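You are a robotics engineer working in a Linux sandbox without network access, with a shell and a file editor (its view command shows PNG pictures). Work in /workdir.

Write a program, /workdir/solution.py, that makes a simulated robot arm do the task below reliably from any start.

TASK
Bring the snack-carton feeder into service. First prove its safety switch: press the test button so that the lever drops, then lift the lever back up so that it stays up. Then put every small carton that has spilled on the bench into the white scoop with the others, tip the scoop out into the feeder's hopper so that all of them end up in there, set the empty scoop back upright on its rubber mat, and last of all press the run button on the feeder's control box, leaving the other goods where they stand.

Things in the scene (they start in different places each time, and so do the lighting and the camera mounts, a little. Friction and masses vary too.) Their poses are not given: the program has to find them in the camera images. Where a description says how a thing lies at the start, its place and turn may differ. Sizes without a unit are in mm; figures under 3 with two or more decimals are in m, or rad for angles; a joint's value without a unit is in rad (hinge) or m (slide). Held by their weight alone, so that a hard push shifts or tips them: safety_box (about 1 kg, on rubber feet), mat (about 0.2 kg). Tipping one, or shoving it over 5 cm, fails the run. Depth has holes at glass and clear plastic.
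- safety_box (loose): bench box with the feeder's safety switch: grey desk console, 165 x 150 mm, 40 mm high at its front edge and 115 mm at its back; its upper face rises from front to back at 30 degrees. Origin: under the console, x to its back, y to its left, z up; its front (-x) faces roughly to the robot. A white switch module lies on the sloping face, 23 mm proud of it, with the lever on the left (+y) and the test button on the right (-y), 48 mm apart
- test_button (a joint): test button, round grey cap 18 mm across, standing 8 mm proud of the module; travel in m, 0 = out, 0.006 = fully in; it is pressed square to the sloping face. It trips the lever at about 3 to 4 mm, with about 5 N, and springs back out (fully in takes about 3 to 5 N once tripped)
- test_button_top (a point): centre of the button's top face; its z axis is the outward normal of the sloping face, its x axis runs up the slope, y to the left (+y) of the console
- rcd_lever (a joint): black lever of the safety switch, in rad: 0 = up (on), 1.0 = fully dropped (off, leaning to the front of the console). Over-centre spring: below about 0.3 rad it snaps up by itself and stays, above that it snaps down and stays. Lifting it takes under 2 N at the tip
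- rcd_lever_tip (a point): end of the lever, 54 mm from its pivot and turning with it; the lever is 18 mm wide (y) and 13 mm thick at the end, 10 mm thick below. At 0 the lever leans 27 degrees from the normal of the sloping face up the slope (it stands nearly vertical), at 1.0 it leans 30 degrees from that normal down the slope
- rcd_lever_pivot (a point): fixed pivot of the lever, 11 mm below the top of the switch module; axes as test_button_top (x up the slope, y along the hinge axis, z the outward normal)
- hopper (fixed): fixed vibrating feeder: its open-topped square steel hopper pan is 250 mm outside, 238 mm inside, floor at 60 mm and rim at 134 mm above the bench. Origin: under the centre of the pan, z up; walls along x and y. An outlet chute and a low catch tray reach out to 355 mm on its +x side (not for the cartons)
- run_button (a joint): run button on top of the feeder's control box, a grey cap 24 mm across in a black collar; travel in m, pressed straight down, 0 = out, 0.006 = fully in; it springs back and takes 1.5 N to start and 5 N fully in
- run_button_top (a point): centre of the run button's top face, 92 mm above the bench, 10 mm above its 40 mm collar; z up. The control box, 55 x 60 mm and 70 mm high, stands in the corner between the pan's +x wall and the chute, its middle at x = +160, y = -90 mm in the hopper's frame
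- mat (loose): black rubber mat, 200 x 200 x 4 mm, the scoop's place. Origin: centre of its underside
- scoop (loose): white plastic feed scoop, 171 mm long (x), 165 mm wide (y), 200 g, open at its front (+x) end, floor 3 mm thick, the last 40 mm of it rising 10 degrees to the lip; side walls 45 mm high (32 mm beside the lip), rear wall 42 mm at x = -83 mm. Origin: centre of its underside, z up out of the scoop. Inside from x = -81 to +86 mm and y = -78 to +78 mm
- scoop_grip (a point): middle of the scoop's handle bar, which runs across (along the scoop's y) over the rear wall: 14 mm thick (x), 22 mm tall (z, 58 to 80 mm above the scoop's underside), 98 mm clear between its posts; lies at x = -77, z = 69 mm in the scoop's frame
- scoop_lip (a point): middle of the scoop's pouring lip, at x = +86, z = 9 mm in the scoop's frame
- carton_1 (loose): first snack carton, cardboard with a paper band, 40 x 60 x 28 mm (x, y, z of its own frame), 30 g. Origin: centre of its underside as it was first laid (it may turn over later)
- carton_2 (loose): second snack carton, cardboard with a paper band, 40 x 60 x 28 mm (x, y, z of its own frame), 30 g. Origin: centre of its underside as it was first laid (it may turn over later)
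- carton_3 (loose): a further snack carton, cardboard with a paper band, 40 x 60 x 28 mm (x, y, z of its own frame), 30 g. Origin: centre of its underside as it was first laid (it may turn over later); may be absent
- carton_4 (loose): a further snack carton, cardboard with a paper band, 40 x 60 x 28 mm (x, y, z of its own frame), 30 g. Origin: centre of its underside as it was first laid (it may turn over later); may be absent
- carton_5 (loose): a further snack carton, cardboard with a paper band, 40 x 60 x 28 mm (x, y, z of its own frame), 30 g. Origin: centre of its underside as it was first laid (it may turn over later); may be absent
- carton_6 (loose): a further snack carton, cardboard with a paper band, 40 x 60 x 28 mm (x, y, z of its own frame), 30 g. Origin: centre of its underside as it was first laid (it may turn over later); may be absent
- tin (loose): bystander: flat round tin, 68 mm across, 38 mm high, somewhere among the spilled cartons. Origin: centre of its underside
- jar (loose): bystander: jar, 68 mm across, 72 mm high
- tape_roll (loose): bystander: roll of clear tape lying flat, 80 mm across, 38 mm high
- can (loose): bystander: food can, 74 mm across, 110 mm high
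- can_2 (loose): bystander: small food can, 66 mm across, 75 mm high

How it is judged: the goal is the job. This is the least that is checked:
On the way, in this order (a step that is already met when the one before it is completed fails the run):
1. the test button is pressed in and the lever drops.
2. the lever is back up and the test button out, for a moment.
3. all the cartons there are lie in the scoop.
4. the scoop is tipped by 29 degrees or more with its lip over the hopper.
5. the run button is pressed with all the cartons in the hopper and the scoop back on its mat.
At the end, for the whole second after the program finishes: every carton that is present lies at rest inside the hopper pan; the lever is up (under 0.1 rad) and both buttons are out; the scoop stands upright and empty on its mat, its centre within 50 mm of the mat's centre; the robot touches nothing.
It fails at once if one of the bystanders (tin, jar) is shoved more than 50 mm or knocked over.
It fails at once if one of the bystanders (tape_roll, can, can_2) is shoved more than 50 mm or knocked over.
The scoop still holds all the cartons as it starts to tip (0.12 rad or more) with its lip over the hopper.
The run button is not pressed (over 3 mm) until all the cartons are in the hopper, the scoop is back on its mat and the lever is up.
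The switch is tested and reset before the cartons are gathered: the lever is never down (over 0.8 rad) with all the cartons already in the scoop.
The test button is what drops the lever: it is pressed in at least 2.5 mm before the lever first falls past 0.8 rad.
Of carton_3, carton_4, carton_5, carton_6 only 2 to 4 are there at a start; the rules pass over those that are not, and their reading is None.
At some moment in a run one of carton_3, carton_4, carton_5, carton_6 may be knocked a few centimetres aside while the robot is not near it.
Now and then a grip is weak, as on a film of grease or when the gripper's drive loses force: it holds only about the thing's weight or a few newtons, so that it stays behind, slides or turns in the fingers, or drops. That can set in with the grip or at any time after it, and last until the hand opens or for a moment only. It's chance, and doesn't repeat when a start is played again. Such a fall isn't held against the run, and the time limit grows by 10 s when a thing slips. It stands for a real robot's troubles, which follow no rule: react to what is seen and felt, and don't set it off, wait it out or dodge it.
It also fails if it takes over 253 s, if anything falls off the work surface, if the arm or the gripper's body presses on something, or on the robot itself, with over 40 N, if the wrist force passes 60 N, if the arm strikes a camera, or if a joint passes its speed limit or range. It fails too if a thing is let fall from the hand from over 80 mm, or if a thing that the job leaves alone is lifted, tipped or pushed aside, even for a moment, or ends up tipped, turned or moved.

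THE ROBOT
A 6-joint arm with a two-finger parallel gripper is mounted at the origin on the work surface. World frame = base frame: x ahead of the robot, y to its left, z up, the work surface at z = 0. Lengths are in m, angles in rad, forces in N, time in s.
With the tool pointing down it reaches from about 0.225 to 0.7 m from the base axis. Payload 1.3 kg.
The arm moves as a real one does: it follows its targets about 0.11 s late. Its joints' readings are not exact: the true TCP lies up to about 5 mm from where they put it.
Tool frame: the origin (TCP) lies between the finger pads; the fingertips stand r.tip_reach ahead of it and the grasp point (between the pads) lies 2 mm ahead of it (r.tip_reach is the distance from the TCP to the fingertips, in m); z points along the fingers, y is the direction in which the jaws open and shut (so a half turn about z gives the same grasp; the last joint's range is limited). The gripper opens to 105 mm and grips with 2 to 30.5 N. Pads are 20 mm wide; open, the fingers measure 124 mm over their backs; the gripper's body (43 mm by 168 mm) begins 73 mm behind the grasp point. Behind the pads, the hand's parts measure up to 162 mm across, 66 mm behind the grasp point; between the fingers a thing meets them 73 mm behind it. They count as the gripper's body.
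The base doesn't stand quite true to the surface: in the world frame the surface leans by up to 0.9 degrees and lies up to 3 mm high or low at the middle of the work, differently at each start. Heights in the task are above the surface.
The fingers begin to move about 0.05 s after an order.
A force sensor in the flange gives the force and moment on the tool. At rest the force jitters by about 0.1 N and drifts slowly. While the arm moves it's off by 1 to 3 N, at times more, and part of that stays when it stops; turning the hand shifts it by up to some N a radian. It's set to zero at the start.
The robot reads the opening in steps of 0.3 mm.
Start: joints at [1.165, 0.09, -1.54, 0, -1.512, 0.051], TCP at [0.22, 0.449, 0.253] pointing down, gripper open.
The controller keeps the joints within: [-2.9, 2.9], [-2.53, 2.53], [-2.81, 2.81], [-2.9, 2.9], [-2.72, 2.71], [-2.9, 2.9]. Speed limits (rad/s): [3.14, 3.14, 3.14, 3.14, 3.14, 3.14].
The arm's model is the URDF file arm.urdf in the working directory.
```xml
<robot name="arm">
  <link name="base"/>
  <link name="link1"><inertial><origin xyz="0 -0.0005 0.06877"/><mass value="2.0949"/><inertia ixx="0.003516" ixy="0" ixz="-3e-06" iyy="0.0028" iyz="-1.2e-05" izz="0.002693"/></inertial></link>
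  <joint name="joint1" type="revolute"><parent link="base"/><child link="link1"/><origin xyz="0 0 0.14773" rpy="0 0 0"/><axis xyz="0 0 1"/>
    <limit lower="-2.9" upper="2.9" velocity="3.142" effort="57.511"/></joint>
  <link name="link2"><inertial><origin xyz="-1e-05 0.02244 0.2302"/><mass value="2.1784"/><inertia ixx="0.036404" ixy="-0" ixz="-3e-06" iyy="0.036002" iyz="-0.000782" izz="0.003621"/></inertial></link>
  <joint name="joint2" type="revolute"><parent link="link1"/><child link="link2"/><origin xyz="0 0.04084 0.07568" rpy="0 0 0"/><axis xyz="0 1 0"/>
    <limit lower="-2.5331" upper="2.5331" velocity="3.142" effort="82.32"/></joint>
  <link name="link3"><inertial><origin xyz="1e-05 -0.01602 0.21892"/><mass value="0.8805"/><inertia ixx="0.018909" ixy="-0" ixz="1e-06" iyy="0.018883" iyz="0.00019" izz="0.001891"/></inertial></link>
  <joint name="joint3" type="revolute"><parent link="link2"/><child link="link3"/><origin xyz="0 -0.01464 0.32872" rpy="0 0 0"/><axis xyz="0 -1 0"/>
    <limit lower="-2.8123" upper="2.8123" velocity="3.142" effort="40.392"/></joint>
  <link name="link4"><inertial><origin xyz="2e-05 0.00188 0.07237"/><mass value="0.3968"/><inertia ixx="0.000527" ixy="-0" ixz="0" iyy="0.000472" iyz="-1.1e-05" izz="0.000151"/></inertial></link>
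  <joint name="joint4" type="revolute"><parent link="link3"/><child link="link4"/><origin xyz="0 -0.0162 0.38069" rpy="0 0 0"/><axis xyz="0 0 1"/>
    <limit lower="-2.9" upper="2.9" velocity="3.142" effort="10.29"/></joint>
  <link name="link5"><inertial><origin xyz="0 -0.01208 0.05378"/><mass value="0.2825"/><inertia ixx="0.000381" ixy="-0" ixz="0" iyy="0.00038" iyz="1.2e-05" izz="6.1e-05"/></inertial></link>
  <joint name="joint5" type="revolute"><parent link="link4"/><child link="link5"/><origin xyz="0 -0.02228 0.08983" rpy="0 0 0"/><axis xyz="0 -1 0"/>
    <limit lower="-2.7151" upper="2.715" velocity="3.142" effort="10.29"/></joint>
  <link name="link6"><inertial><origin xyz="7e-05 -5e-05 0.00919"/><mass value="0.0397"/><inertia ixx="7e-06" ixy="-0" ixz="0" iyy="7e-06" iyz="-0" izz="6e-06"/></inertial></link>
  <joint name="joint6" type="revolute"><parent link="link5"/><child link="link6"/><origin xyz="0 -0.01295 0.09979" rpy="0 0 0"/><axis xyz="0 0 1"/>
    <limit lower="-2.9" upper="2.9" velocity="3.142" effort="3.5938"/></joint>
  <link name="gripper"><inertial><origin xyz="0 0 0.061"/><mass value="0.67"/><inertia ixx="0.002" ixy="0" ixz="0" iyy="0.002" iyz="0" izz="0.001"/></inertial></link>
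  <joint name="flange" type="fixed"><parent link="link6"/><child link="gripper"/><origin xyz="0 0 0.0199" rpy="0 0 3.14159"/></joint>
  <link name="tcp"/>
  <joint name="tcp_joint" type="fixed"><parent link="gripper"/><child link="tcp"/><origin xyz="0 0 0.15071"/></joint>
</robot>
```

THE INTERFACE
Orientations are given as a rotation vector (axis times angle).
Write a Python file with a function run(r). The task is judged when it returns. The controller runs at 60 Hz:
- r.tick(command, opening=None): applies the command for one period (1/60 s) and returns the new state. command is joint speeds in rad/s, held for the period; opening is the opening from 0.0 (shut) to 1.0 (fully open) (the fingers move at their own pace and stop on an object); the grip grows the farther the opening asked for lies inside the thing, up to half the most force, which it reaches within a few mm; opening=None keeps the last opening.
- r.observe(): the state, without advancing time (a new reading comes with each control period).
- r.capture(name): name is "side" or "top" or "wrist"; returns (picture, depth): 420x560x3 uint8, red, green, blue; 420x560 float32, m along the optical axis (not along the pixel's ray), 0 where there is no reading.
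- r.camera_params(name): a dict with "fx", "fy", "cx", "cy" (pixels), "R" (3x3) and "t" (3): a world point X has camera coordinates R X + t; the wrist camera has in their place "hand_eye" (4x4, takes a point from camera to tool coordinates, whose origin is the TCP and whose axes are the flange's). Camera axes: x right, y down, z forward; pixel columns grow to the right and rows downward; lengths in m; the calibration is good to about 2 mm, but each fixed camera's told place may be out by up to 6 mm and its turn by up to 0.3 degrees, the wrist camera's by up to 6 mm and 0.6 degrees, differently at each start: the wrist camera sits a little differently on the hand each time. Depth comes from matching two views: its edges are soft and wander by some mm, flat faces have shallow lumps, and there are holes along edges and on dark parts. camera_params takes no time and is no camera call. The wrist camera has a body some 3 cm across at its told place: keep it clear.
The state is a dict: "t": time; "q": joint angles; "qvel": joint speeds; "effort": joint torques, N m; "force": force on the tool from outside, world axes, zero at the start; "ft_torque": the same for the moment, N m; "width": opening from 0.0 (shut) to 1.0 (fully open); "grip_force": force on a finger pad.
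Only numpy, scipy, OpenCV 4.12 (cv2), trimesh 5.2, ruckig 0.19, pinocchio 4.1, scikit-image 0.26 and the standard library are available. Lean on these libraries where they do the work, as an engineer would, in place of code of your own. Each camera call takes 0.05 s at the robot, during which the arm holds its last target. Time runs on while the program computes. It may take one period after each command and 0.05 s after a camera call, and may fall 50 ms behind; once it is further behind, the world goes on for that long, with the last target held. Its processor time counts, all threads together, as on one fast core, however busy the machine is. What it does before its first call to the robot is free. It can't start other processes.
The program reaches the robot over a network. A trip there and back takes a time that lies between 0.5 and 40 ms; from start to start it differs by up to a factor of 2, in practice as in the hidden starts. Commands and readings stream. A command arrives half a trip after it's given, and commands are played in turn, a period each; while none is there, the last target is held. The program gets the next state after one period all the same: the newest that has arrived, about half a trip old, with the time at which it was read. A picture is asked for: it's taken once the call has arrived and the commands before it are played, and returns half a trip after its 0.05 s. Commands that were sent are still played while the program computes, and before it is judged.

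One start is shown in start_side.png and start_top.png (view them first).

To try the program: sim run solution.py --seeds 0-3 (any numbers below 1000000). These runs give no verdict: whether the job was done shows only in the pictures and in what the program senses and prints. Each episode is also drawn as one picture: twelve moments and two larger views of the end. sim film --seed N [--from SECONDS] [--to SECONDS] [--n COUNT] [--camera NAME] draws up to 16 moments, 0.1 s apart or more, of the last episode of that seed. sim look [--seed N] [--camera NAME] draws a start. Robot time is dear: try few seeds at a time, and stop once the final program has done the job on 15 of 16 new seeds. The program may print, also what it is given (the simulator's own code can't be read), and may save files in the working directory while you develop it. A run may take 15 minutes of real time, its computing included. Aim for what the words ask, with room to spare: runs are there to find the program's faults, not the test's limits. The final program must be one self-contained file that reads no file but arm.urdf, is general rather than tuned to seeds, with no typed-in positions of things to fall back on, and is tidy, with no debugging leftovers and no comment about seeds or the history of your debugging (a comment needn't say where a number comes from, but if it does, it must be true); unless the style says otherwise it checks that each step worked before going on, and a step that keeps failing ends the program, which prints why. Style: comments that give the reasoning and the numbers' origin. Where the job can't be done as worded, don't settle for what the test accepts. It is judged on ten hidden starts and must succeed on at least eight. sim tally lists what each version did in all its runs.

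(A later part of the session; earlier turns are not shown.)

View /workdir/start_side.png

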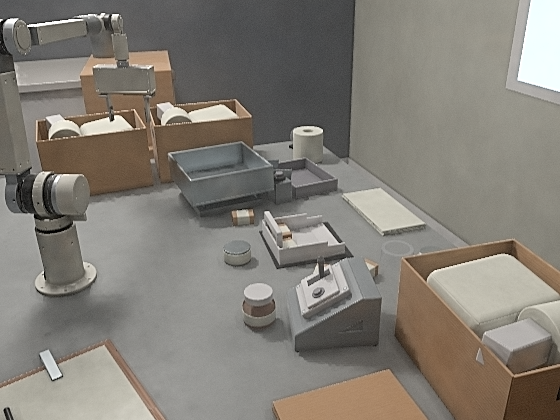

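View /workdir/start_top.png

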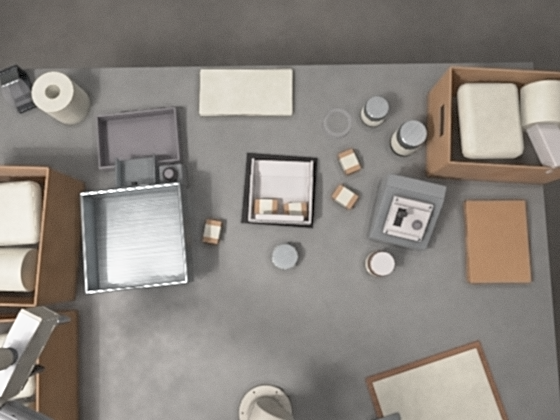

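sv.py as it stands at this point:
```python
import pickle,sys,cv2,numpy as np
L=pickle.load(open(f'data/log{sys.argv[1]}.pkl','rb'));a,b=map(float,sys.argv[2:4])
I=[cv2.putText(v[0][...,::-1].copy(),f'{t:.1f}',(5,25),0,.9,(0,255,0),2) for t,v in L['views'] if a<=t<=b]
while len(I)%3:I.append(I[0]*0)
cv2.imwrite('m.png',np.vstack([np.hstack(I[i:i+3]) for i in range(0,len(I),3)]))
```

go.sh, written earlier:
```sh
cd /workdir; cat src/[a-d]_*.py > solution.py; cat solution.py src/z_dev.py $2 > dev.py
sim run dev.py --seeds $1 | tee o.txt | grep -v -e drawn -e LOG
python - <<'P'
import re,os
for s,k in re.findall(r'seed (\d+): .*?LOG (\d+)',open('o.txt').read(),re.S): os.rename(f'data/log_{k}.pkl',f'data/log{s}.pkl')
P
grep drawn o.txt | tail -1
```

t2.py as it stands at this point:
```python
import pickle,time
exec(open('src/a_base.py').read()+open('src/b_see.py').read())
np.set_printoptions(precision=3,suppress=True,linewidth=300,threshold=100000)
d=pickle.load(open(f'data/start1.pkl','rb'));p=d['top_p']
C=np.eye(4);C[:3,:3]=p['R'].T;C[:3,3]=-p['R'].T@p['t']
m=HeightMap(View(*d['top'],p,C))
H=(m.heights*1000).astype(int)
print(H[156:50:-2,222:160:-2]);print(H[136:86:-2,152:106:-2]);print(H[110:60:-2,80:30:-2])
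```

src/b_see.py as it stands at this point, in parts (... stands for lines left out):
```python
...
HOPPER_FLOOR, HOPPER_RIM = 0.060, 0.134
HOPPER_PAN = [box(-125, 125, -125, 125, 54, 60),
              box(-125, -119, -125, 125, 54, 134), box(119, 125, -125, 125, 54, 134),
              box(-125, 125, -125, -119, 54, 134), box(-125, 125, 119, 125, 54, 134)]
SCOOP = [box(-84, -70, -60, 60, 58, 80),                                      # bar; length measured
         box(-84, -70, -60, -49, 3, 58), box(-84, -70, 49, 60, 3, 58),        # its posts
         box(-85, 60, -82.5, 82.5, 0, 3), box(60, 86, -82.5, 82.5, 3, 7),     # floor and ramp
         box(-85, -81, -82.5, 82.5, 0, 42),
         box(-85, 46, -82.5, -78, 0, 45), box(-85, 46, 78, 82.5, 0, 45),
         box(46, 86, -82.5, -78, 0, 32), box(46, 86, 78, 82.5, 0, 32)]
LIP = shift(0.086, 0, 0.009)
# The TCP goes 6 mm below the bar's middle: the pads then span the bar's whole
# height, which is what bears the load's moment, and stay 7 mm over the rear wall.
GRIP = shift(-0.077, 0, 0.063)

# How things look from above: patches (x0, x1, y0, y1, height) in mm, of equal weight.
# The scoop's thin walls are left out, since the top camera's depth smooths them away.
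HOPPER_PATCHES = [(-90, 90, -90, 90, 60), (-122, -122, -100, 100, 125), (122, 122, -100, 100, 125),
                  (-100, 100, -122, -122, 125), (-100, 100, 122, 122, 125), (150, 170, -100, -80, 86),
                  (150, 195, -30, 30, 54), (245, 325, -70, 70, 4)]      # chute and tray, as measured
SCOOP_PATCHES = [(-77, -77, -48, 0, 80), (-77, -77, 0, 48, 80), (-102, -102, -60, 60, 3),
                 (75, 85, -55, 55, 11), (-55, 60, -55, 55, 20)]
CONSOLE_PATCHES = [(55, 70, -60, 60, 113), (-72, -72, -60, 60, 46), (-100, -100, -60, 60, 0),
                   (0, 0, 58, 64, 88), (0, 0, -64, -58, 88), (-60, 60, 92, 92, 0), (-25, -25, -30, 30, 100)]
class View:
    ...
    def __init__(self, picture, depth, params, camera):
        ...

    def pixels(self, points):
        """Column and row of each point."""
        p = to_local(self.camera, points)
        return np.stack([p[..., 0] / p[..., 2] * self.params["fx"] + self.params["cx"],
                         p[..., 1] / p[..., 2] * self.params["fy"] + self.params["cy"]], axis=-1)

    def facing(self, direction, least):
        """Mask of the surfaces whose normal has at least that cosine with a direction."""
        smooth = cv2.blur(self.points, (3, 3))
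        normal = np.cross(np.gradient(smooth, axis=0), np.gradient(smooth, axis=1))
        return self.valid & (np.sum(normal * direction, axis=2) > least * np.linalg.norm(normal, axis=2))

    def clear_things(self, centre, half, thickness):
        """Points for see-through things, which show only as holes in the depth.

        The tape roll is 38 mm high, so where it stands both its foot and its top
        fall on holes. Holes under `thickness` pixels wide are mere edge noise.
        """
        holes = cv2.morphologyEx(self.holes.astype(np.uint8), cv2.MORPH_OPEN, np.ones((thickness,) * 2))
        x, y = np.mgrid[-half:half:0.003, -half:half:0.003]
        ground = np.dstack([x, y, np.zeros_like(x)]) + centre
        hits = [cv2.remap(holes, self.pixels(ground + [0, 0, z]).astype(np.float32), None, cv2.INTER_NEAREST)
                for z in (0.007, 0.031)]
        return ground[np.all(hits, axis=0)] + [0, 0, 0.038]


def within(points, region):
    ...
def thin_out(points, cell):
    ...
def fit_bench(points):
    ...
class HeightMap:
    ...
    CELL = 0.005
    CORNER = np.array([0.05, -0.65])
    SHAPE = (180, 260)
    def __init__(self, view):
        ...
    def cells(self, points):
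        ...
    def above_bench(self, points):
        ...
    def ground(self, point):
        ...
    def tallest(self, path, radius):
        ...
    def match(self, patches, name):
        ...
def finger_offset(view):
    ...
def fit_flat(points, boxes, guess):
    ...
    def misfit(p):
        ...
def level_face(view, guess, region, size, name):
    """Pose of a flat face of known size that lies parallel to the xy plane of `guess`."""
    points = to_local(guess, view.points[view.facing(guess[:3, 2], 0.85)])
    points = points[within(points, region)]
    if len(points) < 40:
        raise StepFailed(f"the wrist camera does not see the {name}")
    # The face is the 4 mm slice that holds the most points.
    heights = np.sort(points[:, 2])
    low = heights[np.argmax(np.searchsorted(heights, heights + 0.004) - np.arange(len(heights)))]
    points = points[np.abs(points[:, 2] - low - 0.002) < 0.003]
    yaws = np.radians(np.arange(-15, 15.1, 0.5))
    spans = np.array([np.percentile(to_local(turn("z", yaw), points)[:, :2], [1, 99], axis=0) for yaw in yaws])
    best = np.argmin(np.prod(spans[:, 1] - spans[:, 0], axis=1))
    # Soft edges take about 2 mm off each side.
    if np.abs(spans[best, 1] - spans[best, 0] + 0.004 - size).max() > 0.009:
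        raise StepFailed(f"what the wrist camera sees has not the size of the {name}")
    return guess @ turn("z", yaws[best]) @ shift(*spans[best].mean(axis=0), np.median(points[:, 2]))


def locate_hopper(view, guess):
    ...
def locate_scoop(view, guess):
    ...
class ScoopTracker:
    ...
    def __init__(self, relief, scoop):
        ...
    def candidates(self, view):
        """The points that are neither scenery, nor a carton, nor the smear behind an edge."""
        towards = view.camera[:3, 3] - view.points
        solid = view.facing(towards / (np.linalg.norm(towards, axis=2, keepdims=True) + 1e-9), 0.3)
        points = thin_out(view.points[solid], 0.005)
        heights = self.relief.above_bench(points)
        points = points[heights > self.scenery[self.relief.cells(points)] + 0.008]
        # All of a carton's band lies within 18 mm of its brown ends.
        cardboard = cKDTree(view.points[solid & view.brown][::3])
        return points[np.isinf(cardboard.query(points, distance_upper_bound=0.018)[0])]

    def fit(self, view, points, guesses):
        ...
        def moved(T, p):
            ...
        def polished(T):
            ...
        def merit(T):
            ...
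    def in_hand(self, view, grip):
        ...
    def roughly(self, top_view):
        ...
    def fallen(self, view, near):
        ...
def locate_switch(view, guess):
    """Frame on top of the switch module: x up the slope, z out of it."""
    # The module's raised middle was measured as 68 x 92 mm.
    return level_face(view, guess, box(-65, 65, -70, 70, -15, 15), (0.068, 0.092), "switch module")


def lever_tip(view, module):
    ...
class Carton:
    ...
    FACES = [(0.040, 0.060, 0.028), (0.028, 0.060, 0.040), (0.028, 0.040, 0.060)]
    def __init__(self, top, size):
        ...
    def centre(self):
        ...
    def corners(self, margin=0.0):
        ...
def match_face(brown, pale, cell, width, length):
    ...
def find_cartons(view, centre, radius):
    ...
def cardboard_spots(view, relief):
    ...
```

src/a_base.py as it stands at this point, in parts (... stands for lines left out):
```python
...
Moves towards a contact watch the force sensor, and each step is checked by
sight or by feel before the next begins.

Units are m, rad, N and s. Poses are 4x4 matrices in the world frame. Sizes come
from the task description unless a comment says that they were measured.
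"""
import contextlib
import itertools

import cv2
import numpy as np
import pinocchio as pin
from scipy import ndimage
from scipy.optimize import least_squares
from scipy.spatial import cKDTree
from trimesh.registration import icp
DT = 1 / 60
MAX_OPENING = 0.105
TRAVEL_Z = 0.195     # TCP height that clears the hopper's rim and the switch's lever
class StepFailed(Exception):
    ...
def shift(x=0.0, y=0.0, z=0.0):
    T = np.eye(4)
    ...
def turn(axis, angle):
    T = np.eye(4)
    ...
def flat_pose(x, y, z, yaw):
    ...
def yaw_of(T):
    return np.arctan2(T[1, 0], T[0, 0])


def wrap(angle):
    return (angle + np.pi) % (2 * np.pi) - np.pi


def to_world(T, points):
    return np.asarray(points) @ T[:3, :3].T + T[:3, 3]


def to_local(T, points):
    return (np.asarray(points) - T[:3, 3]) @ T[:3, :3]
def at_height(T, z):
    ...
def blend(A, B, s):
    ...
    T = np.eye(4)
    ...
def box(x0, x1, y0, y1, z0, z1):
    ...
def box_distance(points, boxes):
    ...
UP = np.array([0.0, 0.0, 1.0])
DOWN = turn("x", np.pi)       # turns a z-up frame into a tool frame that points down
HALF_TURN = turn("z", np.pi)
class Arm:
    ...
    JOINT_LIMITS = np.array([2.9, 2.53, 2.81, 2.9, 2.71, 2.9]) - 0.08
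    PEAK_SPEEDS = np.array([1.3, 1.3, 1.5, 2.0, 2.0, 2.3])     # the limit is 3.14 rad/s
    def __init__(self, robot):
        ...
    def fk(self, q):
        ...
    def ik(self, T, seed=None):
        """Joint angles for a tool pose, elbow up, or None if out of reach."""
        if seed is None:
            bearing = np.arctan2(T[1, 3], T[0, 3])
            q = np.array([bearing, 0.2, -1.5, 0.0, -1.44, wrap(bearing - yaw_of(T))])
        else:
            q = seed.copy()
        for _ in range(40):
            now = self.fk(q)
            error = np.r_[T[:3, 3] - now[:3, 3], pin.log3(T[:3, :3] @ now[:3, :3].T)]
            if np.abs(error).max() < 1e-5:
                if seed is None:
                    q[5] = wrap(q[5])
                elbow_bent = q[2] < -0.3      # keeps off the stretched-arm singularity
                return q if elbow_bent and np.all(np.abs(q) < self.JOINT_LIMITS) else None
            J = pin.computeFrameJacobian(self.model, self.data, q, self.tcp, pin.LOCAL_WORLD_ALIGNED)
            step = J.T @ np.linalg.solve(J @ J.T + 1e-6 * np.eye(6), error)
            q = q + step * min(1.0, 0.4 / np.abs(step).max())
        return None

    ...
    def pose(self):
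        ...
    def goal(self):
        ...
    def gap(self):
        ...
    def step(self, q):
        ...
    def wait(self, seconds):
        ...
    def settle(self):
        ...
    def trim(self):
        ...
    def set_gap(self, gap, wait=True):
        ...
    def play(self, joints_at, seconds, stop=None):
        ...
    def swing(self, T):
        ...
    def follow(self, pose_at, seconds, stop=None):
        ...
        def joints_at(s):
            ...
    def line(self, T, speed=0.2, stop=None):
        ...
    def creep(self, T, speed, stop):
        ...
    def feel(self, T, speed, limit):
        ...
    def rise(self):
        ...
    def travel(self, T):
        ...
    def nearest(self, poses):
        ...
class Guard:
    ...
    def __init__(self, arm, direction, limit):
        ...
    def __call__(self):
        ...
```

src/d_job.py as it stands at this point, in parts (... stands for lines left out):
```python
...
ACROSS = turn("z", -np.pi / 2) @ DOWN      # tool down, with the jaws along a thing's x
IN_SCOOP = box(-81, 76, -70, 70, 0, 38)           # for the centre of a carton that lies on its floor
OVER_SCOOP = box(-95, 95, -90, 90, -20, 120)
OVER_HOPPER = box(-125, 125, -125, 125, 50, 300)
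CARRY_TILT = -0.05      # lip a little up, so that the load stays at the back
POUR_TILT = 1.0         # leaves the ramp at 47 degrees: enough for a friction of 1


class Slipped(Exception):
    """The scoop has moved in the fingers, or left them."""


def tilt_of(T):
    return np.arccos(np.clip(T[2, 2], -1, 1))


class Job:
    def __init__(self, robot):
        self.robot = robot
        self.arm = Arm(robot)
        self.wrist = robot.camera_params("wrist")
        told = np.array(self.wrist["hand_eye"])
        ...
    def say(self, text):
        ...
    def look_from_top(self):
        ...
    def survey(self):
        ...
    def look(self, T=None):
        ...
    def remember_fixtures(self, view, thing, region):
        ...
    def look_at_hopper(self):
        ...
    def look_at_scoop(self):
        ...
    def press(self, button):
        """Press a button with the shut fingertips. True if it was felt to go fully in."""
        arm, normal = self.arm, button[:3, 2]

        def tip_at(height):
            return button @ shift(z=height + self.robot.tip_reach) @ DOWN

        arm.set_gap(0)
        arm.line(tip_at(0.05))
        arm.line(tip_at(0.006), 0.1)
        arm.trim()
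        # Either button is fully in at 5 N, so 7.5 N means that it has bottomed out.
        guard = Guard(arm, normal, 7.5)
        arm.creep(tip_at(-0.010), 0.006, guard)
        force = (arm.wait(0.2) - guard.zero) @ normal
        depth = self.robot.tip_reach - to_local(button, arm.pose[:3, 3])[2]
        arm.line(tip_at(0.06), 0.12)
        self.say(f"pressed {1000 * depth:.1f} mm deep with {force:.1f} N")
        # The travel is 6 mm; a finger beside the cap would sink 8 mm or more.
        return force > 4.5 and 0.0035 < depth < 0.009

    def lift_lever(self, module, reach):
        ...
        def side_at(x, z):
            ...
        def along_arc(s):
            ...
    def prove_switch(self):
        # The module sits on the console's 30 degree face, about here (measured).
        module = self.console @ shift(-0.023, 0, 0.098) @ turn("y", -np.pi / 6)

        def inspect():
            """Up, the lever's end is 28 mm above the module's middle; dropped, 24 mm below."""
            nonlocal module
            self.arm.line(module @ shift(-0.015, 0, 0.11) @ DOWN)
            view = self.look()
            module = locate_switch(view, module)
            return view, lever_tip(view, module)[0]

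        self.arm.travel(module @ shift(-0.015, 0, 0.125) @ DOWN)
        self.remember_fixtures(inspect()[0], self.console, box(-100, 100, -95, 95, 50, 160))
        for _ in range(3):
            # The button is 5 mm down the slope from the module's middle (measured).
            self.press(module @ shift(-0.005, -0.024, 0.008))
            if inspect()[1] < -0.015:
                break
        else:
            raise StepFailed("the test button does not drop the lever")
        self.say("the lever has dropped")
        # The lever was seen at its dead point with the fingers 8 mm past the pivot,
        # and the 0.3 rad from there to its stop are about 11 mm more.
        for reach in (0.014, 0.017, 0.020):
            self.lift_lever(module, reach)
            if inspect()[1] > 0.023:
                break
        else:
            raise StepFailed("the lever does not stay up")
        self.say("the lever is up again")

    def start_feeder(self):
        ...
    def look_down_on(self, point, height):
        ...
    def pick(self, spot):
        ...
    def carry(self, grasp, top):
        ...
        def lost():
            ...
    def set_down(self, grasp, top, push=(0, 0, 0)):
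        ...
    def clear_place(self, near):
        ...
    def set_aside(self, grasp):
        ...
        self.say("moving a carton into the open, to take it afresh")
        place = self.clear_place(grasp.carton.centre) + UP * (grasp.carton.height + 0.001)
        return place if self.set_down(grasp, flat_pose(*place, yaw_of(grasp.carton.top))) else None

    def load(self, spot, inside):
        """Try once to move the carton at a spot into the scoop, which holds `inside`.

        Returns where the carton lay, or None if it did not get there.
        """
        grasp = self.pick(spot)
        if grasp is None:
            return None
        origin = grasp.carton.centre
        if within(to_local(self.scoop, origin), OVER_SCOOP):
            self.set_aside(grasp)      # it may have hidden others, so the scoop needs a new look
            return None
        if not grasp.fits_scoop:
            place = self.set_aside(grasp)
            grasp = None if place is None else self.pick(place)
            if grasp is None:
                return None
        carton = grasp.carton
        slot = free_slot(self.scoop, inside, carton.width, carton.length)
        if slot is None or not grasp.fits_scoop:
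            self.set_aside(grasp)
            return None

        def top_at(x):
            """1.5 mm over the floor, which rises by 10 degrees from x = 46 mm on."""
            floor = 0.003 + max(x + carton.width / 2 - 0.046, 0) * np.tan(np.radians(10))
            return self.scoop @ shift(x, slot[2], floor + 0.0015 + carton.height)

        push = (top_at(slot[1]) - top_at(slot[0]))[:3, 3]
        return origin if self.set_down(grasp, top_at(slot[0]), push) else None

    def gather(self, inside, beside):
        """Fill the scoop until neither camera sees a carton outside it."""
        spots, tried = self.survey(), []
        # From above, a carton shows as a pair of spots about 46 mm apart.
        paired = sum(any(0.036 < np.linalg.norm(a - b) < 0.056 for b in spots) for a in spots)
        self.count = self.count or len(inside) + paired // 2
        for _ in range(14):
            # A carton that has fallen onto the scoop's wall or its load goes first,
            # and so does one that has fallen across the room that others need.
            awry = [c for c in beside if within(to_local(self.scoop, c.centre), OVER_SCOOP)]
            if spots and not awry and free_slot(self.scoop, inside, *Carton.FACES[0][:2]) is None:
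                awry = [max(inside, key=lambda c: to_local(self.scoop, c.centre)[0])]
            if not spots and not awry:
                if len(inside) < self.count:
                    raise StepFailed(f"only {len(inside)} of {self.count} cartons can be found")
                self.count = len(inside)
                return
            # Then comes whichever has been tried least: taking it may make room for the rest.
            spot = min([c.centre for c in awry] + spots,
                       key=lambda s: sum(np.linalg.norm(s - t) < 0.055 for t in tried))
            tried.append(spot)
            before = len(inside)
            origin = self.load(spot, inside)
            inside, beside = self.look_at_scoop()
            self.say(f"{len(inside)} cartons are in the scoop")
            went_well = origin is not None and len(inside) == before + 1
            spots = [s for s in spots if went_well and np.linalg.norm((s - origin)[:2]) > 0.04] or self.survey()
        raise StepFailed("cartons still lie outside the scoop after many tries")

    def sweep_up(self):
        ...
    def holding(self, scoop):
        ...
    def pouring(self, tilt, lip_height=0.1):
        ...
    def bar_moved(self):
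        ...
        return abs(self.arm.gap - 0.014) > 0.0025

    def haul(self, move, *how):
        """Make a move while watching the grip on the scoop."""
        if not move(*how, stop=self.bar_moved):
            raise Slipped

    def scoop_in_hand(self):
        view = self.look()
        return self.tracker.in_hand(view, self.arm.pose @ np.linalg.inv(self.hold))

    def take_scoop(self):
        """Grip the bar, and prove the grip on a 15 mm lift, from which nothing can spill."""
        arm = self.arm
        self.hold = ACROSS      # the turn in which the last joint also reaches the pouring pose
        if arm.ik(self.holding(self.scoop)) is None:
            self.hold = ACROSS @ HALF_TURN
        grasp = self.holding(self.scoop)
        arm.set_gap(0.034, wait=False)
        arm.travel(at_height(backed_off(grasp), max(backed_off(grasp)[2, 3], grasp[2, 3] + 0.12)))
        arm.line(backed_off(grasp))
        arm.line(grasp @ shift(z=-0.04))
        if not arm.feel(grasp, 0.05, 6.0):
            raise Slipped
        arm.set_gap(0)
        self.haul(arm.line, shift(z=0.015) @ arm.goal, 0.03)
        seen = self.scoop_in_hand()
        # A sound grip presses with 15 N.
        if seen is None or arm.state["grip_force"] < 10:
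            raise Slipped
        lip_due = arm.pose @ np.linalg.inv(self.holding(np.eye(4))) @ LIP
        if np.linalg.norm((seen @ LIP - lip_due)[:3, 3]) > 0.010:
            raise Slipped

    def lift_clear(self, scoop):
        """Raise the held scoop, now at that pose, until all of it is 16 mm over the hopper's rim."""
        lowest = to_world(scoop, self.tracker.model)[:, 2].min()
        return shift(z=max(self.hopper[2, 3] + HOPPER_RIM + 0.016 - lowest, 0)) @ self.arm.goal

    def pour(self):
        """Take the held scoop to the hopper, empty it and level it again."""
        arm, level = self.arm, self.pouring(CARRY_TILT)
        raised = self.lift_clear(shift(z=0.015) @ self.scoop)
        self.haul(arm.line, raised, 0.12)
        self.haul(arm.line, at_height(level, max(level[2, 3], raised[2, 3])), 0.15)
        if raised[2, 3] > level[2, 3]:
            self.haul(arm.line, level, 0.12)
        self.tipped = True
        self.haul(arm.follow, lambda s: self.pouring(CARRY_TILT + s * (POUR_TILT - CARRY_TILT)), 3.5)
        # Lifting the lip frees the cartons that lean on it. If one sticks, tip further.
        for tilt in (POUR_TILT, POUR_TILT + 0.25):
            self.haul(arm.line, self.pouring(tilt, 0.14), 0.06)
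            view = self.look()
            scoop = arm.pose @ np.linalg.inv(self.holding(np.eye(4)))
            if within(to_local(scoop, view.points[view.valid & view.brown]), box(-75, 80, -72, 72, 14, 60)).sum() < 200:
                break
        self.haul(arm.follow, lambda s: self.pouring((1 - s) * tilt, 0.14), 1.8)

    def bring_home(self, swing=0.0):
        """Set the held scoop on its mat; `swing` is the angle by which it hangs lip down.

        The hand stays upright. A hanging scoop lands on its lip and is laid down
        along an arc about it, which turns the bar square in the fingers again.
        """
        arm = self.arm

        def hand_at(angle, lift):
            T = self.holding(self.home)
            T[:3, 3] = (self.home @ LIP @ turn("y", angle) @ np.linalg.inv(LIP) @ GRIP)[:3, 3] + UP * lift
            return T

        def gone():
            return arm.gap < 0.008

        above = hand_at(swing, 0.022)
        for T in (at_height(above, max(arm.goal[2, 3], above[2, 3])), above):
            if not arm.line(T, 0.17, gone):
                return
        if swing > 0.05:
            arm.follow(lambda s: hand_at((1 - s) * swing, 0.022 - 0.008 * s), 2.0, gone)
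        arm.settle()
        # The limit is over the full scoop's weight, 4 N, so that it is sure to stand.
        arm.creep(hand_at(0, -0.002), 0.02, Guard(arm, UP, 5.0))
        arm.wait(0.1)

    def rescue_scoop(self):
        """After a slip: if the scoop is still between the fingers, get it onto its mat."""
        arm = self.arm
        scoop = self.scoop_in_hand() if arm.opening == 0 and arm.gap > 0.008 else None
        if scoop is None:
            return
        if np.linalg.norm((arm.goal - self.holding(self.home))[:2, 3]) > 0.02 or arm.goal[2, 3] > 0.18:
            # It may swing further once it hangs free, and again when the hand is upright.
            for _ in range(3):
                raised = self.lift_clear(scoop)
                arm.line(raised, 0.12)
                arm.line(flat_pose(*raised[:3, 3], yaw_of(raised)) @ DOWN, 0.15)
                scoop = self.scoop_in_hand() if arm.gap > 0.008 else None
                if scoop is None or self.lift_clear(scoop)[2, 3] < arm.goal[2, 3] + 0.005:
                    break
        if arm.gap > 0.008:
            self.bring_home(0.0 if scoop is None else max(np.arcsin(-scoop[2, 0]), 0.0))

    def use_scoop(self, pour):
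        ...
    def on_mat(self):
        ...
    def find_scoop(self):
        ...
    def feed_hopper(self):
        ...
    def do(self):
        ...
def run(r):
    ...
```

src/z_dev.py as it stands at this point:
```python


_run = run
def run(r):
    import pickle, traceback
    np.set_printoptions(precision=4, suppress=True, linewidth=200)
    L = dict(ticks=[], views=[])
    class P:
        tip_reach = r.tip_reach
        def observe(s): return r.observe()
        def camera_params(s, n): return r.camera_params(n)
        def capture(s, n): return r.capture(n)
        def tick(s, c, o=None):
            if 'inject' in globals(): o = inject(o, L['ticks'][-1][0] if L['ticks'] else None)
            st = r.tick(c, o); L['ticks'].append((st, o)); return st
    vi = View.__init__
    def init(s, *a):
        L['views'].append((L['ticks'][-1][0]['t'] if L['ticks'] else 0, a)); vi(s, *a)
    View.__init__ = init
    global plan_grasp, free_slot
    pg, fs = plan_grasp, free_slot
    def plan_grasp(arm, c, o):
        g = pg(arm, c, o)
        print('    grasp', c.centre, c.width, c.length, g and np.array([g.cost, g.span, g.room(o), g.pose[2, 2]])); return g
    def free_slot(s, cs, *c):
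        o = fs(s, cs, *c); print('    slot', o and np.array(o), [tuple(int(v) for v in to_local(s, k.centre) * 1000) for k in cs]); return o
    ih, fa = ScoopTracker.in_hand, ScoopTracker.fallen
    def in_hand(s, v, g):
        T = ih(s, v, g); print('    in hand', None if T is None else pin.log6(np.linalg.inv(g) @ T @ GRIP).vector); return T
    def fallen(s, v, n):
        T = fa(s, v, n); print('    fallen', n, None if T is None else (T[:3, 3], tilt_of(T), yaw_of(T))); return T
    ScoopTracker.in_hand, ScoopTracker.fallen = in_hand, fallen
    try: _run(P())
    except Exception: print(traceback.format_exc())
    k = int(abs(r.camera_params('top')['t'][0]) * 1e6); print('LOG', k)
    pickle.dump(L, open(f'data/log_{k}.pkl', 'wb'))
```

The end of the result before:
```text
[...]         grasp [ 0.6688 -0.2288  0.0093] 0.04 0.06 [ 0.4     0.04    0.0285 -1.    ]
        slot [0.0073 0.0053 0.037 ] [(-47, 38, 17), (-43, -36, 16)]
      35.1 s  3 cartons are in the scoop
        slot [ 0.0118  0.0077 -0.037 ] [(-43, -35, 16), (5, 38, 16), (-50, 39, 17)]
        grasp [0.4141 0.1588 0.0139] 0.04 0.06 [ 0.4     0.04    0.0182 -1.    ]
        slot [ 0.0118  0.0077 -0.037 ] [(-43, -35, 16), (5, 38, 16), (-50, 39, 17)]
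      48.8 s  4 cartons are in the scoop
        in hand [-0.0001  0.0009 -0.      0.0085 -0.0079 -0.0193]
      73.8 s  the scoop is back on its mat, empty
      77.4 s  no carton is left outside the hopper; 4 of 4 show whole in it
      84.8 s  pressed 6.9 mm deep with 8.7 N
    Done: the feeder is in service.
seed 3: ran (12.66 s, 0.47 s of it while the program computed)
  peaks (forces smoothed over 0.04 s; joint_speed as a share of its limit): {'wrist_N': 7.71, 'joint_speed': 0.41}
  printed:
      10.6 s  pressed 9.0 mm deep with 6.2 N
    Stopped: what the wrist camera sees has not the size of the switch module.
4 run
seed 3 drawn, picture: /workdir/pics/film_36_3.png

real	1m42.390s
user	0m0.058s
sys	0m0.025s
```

```bash
cd /workdir; python sv.py 3 2 13; cat > t5.py <<'E'
import pickle
exec(open('solution.py').read())
L=pickle.load(open('data/log3.pkl','rb'))
o=[]
for t,a in L['views'][-2:]:
    v=View(*a);h=cv2.applyColorMap(np.clip((v.depth-.2)/.1*255,0,255).astype('u1'),cv2.COLORMAP_TURBO);h[v.holes]=0
    o.append(np.hstack([a[0][...,::-1],h]))
cv2.imwrite('m.png',np.vstack(o))
m=HeightMap(View(*L['views'][1][1]));B=m.match(CONSOLE_PATCHES,'');M=locate_switch(View(*L['views'][-2][1]),B@shift(-.023,0,.098)@turn('y',-np.pi/6))
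for t,a in L['views'][-2:]:
    v=View(*a);P=to_local(M,v.points[v.facing(M[:3,2],.85)]);P=P[within(P,box(-65,65,-70,70,-15,15))];print(np.histogram(P[:,2],np.arange(-.015,.015,.001))[0],np.percentile(P[abs(P[:,2])<.003],[1,99],axis=0))
E
python t5.py
```

View /workdir/m.png

```text
[   0    0    0    0   83  522  616  569  546  474  349  584  863 1265
 1492 1125  988 1062   10    2   91  128    1    0    0    0    0    0
    0] [[-0.03231584 -0.04510576 -0.00292681]
 [ 0.03240353  0.04055924  0.00275303]]
[   0    0    0    9  234  662  569  539  451  500  369  932  872 1393
 1458  733 1399  694    1   10  215   18    0    0    0    0    0    0
    0] [[-0.03141977 -0.04015304 -0.00292256]
 [ 0.03315187  0.04040222  0.00250286]]
```

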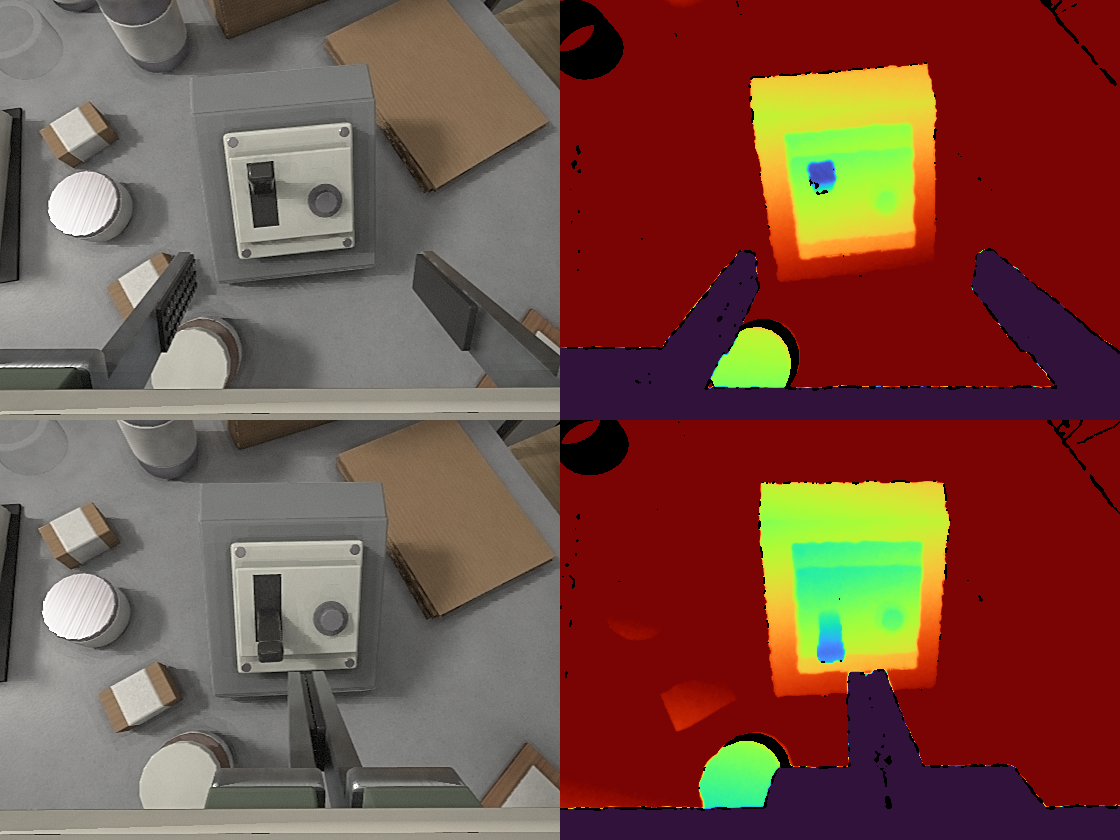

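```bash
cd /workdir; python - <<'E'
s=open('src/b_see.py').read()
a=s.index("    def facing(");b=s.index("    def clear_things")
s=s[:a]+'''    @functools.cached_property
    def normals(self):
        smooth = cv2.blur(self.points, (3, 3))
        return unit(np.cross(np.gradient(smooth, axis=0), np.gradient(smooth, axis=1)))

    def facing(self, direction, least):
        """Mask of the surfaces whose normal has at least that cosine with a direction."""
        return self.valid & (np.sum(self.normals * direction, axis=2) > least)

'''+s[b:]
s=s.replace('''        towards = view.camera[:3, 3] - view.points
        solid = view.facing(towards / (np.linalg.norm(towards, axis=2, keepdims=True) + 1e-9), 0.3)
''','''        solid = view.facing(unit(view.camera[:3, 3] - view.points), 0.3)
''')
s=s.replace('''    # The module's raised middle''','''    # The way the face slopes gives the console's turn about the vertical.
    face = view.facing(guess[:3, 2], 0.93) & within(to_local(guess, view.points), box(-55, 55, -65, 65, -40, 15))
    normal = view.normals[face].sum(axis=0)
    guess = flat_pose(*guess[:3, 3], np.arctan2(-normal[1], -normal[0])) @ SLOPE
    # The module's raised middle''').replace("LIP = shift","SLOPE = turn(\"y\", -np.pi / 6)      # from the console's frame to that of its sloping face\nLIP = shift")
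s=s.replace("np.arange(-15, 15.1, 0.5)","np.arange(-20, 20.1, 0.5)")
open('src/b_see.py','w').write(s)
s=open('src/a_base.py').read().replace("import itertools","import functools\nimport itertools").replace('''def to_world(''','''def tilt_of(T):
    return np.arccos(np.clip(T[2, 2], -1, 1))


def unit(vectors):
    return vectors / (np.linalg.norm(vectors, axis=-1, keepdims=True) + 1e-15)


def to_world(''')
open('src/a_base.py','w').write(s)
s=open('src/d_job.py').read()
s=s.replace('''def tilt_of(T):
    return np.arccos(np.clip(T[2, 2], -1, 1))


''','').replace('''0.098) @ turn("y", -np.pi / 6)''','0.098) @ SLOPE')
s=s.replace("tip_at(-0.010)","tip_at(-0.012)").replace('''        # The travel is 6 mm; a finger beside the cap would sink 8 mm or more.
        return force > 4.5 and 0.0035 < depth < 0.009''','''        # With the arm's own give, the 6 mm of travel were measured as 6.5 to 9 mm.
        return force > 4.5 and 0.0045 < depth < 0.011''')
a=s.index("        seen = self.scoop_in_hand()\n        # A sound");b=s.index("    def lift_clear")
s=s[:a]+'''        # A sound grip presses with 15 N and leaves the side walls' rims at their 45 mm.
        # If the lip has stayed behind, their front ends are some 10 mm too low.
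        points = self.points_on_scoop(self.look())
        walls = points[within(points * [1, 0, 1], box(5, 40, -1, 1, 15, 60)) & (np.abs(np.abs(points[:, 1]) - 0.08) < 0.007)]
        if arm.state["grip_force"] < 10 or len(walls) < 50 or np.percentile(walls[:, 2], 95) < 0.040:
            raise Slipped

'''+s[b:]
s=s.replace('''    def scoop_in_hand(self):''','''    def points_on_scoop(self, view, mask=True):
        """A view's points in the frame that the scoop has if it is held as it should be."""
        return to_world(GRIP @ self.hold, to_local(self.arm.pose, view.points[view.valid & mask]))

    def scoop_in_hand(self):''')
s=s.replace('''            scoop = arm.pose @ np.linalg.inv(self.holding(np.eye(4)))
            if within(to_local(scoop, view.points[view.valid & view.brown]), box''','''            if within(self.points_on_scoop(view, view.brown), box''')
s=s.replace('''            origin = self.load(spot, inside)
''','''            self.load(spot, inside)
''').replace('''            went_well = origin is not None and len(inside) == before + 1
            spots = [s for s in spots if went_well and np.linalg.norm((s - origin)[:2]) > 0.04] or self.survey()
''','''            # Look from above again when the list is used up or the try has failed.
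            spots = [s for s in spots if np.linalg.norm(s - spot) > 0.056]
            if not spots or len(inside) != before + 1:
                spots = self.survey()
''')
a=s.index("    def load(");b=s.index("    def gather(")
t=s[a:b].replace('''.

        Returns where the carton lay, or None if it did not get there.
        """''','."""').replace("return None","return").replace("        origin = grasp.carton.centre\n","").replace("self.scoop, origin","self.scoop, grasp.carton.centre").replace("return origin if self.set_down(grasp, top_at(slot[0]), push) else None","self.set_down(grasp, top_at(slot[0]), push)")
s=s[:a]+t+s[b:]
open('src/d_job.py','w').write(s)
s=open('src/z_dev.py').read().replace("; print('    slot'","; 0 and print('    slot'").replace("    try: _run","""    ps = Job.points_on_scoop
    def pos(s, v, m=True):
        p = ps(s, v, m)
        if m is True:
            w = p[within(p * [1, 0, 1], box(5, 40, -1, 1, 15, 60)) & (np.abs(np.abs(p[:, 1]) - 0.08) < 0.007)]; print('    rim', len(w), len(w) and np.percentile(w[:, 2], 95).round(4))
        else: print('    left', within(p, box(-75, 80, -72, 72, 14, 60)).sum())
        return p
    Job.points_on_scoop = pos
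    try: _run""")
open('src/z_dev.py','w').write(s)
E
cat > src/inj1.py <<'E'

# fault injection for testing only: (method, call number, delay, duration, opening mm)
PLAN = {46331: [('pour', 1, 2.6, 1.5, 21)], 24460: [('pour', 1, 4.6, 1.0, 40)], 58483: [('carry', 1, 1.3, 0.4, 48), ('bring_home', 1, 1.6, 1.0, 40)], 35234: [('carry', 1, 2.0, 0.4, 48), ('pour', 1, 0.8, 1.0, 40)]}
WIN = []
def inject(o, t):
    for a, b, w in WIN:
        if a <= t <= b and o == 0: return w / 105
    return o
_run2 = run
def run(r):
    def hook(name, n, d, dur, w):
        f = getattr(Job, name); c = [0]
        def g(s, *a):
            c[0] += 1
            if c[0] == n:
                t = s.arm.state['t'] + d; WIN.append((t, t + dur, w)); print('    INJECT', name, round(t, 1), w)
            return f(s, *a)
        setattr(Job, name, g)
    for p in PLAN[int(abs(r.camera_params('top')['t'][0]) * 1e6)]: hook(*p)
    _run2(r)
E
time bash go.sh 0-3 src/inj1.py
```

```text
seed 0: ran (101.37 s, 3.38 s of it while the program computed)
  peaks (forces smoothed over 0.04 s; joint_speed as a share of its limit): {'wrist_N': 8.73, 'joint_speed': 0.72}
  printed:
      10.8 s  pressed 8.6 mm deep with 8.2 N
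      11.5 s  the lever has dropped
      17.8 s  the lever is up again
        grasp [ 0.5832 -0.263   0.0142] 0.04 0.06 [ 0.4     0.04    0.0267 -1.    ]
      35.0 s  3 cartons are in the scoop
        grasp [0.4699 0.1961 0.0184] 0.04 0.06 [ 4.8154  0.06    0.0112 -0.9659]
      41.6 s  moving a carton into the open, to take it afresh
        grasp [0.4182 0.1038 0.0178] 0.04 0.06 [ 0.4     0.04    0.0318 -1.    ]
      52.6 s  the carton slipped out of the fingers
      55.3 s  3 cartons are in the scoop
        grasp [0.4185 0.1049 0.0178] 0.04 0.06 [ 0.4     0.04    0.0312 -1.    ]
      69.8 s  4 cartons are in the scoop
        grasp [ 0.3612 -0.2613  0.0145] 0.04 0.06 [ 3.4     0.06    0.0143 -1.    ]
      75.0 s  moving a carton into the open, to take it afresh
        grasp [ 0.4688 -0.2331  0.0146] 0.04 0.06 [ 0.4     0.04    0.0511 -1.    ]
      92.0 s  5 cartons are in the scoop
        rim 3017 0.0452
        INJECT pour 102.5 21
    Traceback (most recent call last):
      File "/workdir/dev.py", line 1398, in run
        try: _run(P())
             ~~~~^^^^^
      File "/workdir/dev.py", line 1354, in run
        Job(r).do()
        ~~~~~~~~~^^
      File "/workdir/dev.py", line 1346, in do
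        self.feed_hopper()
        ~~~~~~~~~~~~~~~~^^
      File "/workdir/dev.py", line 1336, in feed_hopper
        self.use_scoop(pour=self.on_mat() or in_pan)
        ~~~~~~~~~~~~~~^^^^^^^^^^^^^^^^^^^^^^^^^^^^^^
      File "/workdir/dev.py", line 1294, in use_scoop
        self.pour()
        ~~~~~~~~~^^
      File "/workdir/dev.py", line 1418, in g
        return f(s, *a)
      File "/workdir/dev.py", line 1229, in pour
        self.haul(arm.line, raised, 0.12)
        ~~~~~~~~~^^^^^^^^^^^^^^^^^^^^^^^^
      File "/workdir/dev.py", line 1187, in haul
        if not move(*how, stop=self.bar_moved):
               ~~~~^^^^^^^^^^^^^^^^^^^^^^^^^^^
      File "/workdir/dev.py", line 246, in line
        return self.follow(lambda s: blend(start, T, s), seconds, stop)
               ~~~~~~~~~~~^^^^^^^^^^^^^^^^^^^^^^^^^^^^^^^^^^^^^^^^^^^^^
      File "/workdir/dev.py", line 238, in follow
        return self.play(joints_at, max(seconds, needed), stop)
               ~~~~~~~~~^^^^^^^^^^^^^^^^^^^^^^^^^^^^^^^^^^^^^^^
      File "/workdir/dev.py", line 210, in play
        self.step(joints_at(u ** 3 * (10 - 15 * u + 6 * u * u)))
        ~~~~~~~~~^^^^^^^^^^^^^^^^^^^^^^^^^^^^^^^^^^^^^^^^^^^^^^^
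      File "/workdir/dev.py", line 171, in step
        self.state = self.robot.tick(speed, self.opening)
                     ~~~~~~~~~~~~~~~^^^^^^^^^^^^^^^^^^^^^
      File "/workdir/dev.py", line 1371, in tick
        if 'inject' in globals(): o = inject(o, L['ticks'][-1][0] if L['ticks'] else None)
                                      ~~~~~~^^^^^^^^^^^^^^^^^^^^^^^^^^^^^^^^^^^^^^^^^^^^^^
      File "/workdir/dev.py", line 1408, in inject
        if a <= t <= b and o == 0: return w / 105
           ^^^^^^^^^^^
    TypeError: '<=' not supported between instances of 'float' and 'dict'
    
seed 1: ran (82.02 s, 2.81 s of it while the program computed)
  peaks (forces smoothed over 0.04 s; joint_speed as a share of its limit): {'wrist_N': 7.8, 'joint_speed': 0.72}
  printed:
      10.9 s  pressed 8.4 mm deep with 7.8 N
      11.5 s  the lever has dropped
      17.9 s  the lever is up again
        grasp [ 0.6513 -0.128   0.0101] 0.04 0.06 [ 0.4    0.04   0.038 -1.   ]
      34.6 s  3 cartons are in the scoop
        grasp [ 0.559  -0.2055  0.0115] 0.04 0.06 [ 0.4     0.04    0.0438 -1.    ]
      46.9 s  4 cartons are in the scoop
        grasp [0.3857 0.1567 0.0142] 0.04 0.06 [ 3.4     0.06    0.0357 -1.    ]
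      53.6 s  moving a carton into the open, to take it afresh
        grasp [0.3089 0.1203 0.0152] 0.04 0.06 [ 0.4     0.04    0.0237 -1.    ]
      72.6 s  5 cartons are in the scoop
        rim 2607 0.0441
        INJECT pour 85.1 40
    Traceback (most recent call last):
      File "/workdir/dev.py", line 1398, in run
        try: _run(P())
             ~~~~^^^^^
      File "/workdir/dev.py", line 1354, in run
        Job(r).do()
        ~~~~~~~~~^^
      File "/workdir/dev.py", line 1346, in do
        self.feed_hopper()
        ~~~~~~~~~~~~~~~~^^
      File "/workdir/dev.py", line 1336, in feed_hopper
        self.use_scoop(pour=self.on_mat() or in_pan)
        ~~~~~~~~~~~~~~^^^^^^^^^^^^^^^^^^^^^^^^^^^^^^
      File "/workdir/dev.py", line 1294, in use_scoop
        self.pour()
        ~~~~~~~~~^^
      File "/workdir/dev.py", line 1418, in g
        return f(s, *a)
      File "/workdir/dev.py", line 1229, in pour
        self.haul(arm.line, raised, 0.12)
        ~~~~~~~~~^^^^^^^^^^^^^^^^^^^^^^^^
      File "/workdir/dev.py", line 1187, in haul
        if not move(*how, stop=self.bar_moved):
               ~~~~^^^^^^^^^^^^^^^^^^^^^^^^^^^
      File "/workdir/dev.py", line 246, in line
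        return self.follow(lambda s: blend(start, T, s), seconds, stop)
               ~~~~~~~~~~~^^^^^^^^^^^^^^^^^^^^^^^^^^^^^^^^^^^^^^^^^^^^^
      File "/workdir/dev.py", line 238, in follow
        return self.play(joints_at, max(seconds, needed), stop)
               ~~~~~~~~~^^^^^^^^^^^^^^^^^^^^^^^^^^^^^^^^^^^^^^^
      File "/workdir/dev.py", line 210, in play
        self.step(joints_at(u ** 3 * (10 - 15 * u + 6 * u * u)))
        ~~~~~~~~~^^^^^^^^^^^^^^^^^^^^^^^^^^^^^^^^^^^^^^^^^^^^^^^
      File "/workdir/dev.py", line 171, in step
        self.state = self.robot.tick(speed, self.opening)
                     ~~~~~~~~~~~~~~~^^^^^^^^^^^^^^^^^^^^^
      File "/workdir/dev.py", line 1371, in tick
        if 'inject' in globals(): o = inject(o, L['ticks'][-1][0] if L['ticks'] else None)
                                      ~~~~~~^^^^^^^^^^^^^^^^^^^^^^^^^^^^^^^^^^^^^^^^^^^^^^
      File "/workdir/dev.py", line 1408, in inject
        if a <= t <= b and o == 0: return w / 105
           ^^^^^^^^^^^
    TypeError: '<=' not supported between instances of 'float' and 'dict'
    
seed 2: ran (29.44 s, 1.05 s of it while the program computed)
  peaks (forces smoothed over 0.04 s; joint_speed as a share of its limit): {'wrist_N': 9.61, 'joint_speed': 0.6}
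  printed:
      10.4 s  pressed 7.2 mm deep with 9.4 N
      11.1 s  the lever has dropped
      17.4 s  the lever is up again
        grasp [ 0.6682 -0.2282  0.0093] 0.04 0.06 [ 0.4     0.04    0.0288 -1.    ]
        INJECT carry 29.4 48
    Traceback (most recent call last):
      File "/workdir/dev.py", line 1398, in run
        try: _run(P())
             ~~~~^^^^^
      File "/workdir/dev.py", line 1354, in run
        Job(r).do()
        ~~~~~~~~~^^
      File "/workdir/dev.py", line 1346, in do
        self.feed_hopper()
        ~~~~~~~~~~~~~~~~^^
      File "/workdir/dev.py", line 1333, in feed_hopper
        self.gather(inside, beside)
        ~~~~~~~~~~~^^^^^^^^^^^^^^^^
      File "/workdir/dev.py", line 1129, in gather
        self.load(spot, inside)
        ~~~~~~~~~^^^^^^^^^^^^^^
      File "/workdir/dev.py", line 1105, in load
        self.set_down(grasp, top_at(slot[0]), push)
        ~~~~~~~~~~~~~^^^^^^^^^^^^^^^^^^^^^^^^^^^^^^
      File "/workdir/dev.py", line 1049, in set_down
        end = self.carry(grasp, top)
      File "/workdir/dev.py", line 1418, in g
        return f(s, *a)
      File "/workdir/dev.py", line 1040, in carry
        if not arm.line(T, 0.2, lost):
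               ~~~~~~~~^^^^^^^^^^^^^^
      File "/workdir/dev.py", line 246, in line
        return self.follow(lambda s: blend(start, T, s), seconds, stop)
               ~~~~~~~~~~~^^^^^^^^^^^^^^^^^^^^^^^^^^^^^^^^^^^^^^^^^^^^^
      File "/workdir/dev.py", line 238, in follow
        return self.play(joints_at, max(seconds, needed), stop)
               ~~~~~~~~~^^^^^^^^^^^^^^^^^^^^^^^^^^^^^^^^^^^^^^^
      File "/workdir/dev.py", line 210, in play
        self.step(joints_at(u ** 3 * (10 - 15 * u + 6 * u * u)))
        ~~~~~~~~~^^^^^^^^^^^^^^^^^^^^^^^^^^^^^^^^^^^^^^^^^^^^^^^
      File "/workdir/dev.py", line 171, in step
        self.state = self.robot.tick(speed, self.opening)
                     ~~~~~~~~~~~~~~~^^^^^^^^^^^^^^^^^^^^^
      File "/workdir/dev.py", line 1371, in tick
        if 'inject' in globals(): o = inject(o, L['ticks'][-1][0] if L['ticks'] else None)
                                      ~~~~~~^^^^^^^^^^^^^^^^^^^^^^^^^^^^^^^^^^^^^^^^^^^^^^
      File "/workdir/dev.py", line 1408, in inject
        if a <= t <= b and o == 0: return w / 105
           ^^^^^^^^^^^
    TypeError: '<=' not supported between instances of 'float' and 'dict'
    
seed 3: ran (30.01 s, 1.22 s of it while the program computed)
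  peaks (forces smoothed over 0.04 s; joint_speed as a share of its limit): {'wrist_N': 9.39, 'joint_speed': 0.66}
  printed:
      10.3 s  pressed 7.3 mm deep with 8.3 N
      11.0 s  the lever has dropped
      17.4 s  the lever is up again
        grasp [ 0.573  -0.2477  0.0096] 0.04 0.06 [ 0.4     0.04    0.0122 -1.    ]
        INJECT carry 30.7 48
    Traceback (most recent call last):
      File "/workdir/dev.py", line 1398, in run
        try: _run(P())
             ~~~~^^^^^
      File "/workdir/dev.py", line 1354, in run
        Job(r).do()
        ~~~~~~~~~^^
      File "/workdir/dev.py", line 1346, in do
        self.feed_hopper()
        ~~~~~~~~~~~~~~~~^^
      File "/workdir/dev.py", line 1333, in feed_hopper
        self.gather(inside, beside)
        ~~~~~~~~~~~^^^^^^^^^^^^^^^^
      File "/workdir/dev.py", line 1129, in gather
        self.load(spot, inside)
        ~~~~~~~~~^^^^^^^^^^^^^^
      File "/workdir/dev.py", line 1105, in load
        self.set_down(grasp, top_at(slot[0]), push)
        ~~~~~~~~~~~~~^^^^^^^^^^^^^^^^^^^^^^^^^^^^^^
      File "/workdir/dev.py", line 1049, in set_down
        end = self.carry(grasp, top)
      File "/workdir/dev.py", line 1418, in g
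        return f(s, *a)
      File "/workdir/dev.py", line 1040, in carry
        if not arm.line(T, 0.2, lost):
               ~~~~~~~~^^^^^^^^^^^^^^
      File "/workdir/dev.py", line 246, in line
        return self.follow(lambda s: blend(start, T, s), seconds, stop)
               ~~~~~~~~~~~^^^^^^^^^^^^^^^^^^^^^^^^^^^^^^^^^^^^^^^^^^^^^
      File "/workdir/dev.py", line 238, in follow
        return self.play(joints_at, max(seconds, needed), stop)
               ~~~~~~~~~^^^^^^^^^^^^^^^^^^^^^^^^^^^^^^^^^^^^^^^
      File "/workdir/dev.py", line 210, in play
        self.step(joints_at(u ** 3 * (10 - 15 * u + 6 * u * u)))
        ~~~~~~~~~^^^^^^^^^^^^^^^^^^^^^^^^^^^^^^^^^^^^^^^^^^^^^^^
      File "/workdir/dev.py", line 171, in step
        self.state = self.robot.tick(speed, self.opening)
                     ~~~~~~~~~~~~~~~^^^^^^^^^^^^^^^^^^^^^
      File "/workdir/dev.py", line 1371, in tick
        if 'inject' in globals(): o = inject(o, L['ticks'][-1][0] if L['ticks'] else None)
                                      ~~~~~~^^^^^^^^^^^^^^^^^^^^^^^^^^^^^^^^^^^^^^^^^^^^^^
      File "/workdir/dev.py", line 1408, in inject
        if a <= t <= b and o == 0: return w / 105
           ^^^^^^^^^^^
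    TypeError: '<=' not supported between instances of 'float' and 'dict'
    
4 run
seed 3 drawn, picture: /workdir/pics/film_40_3.png

real	1m26.875s
user	0m0.052s
sys	0m0.031s
```

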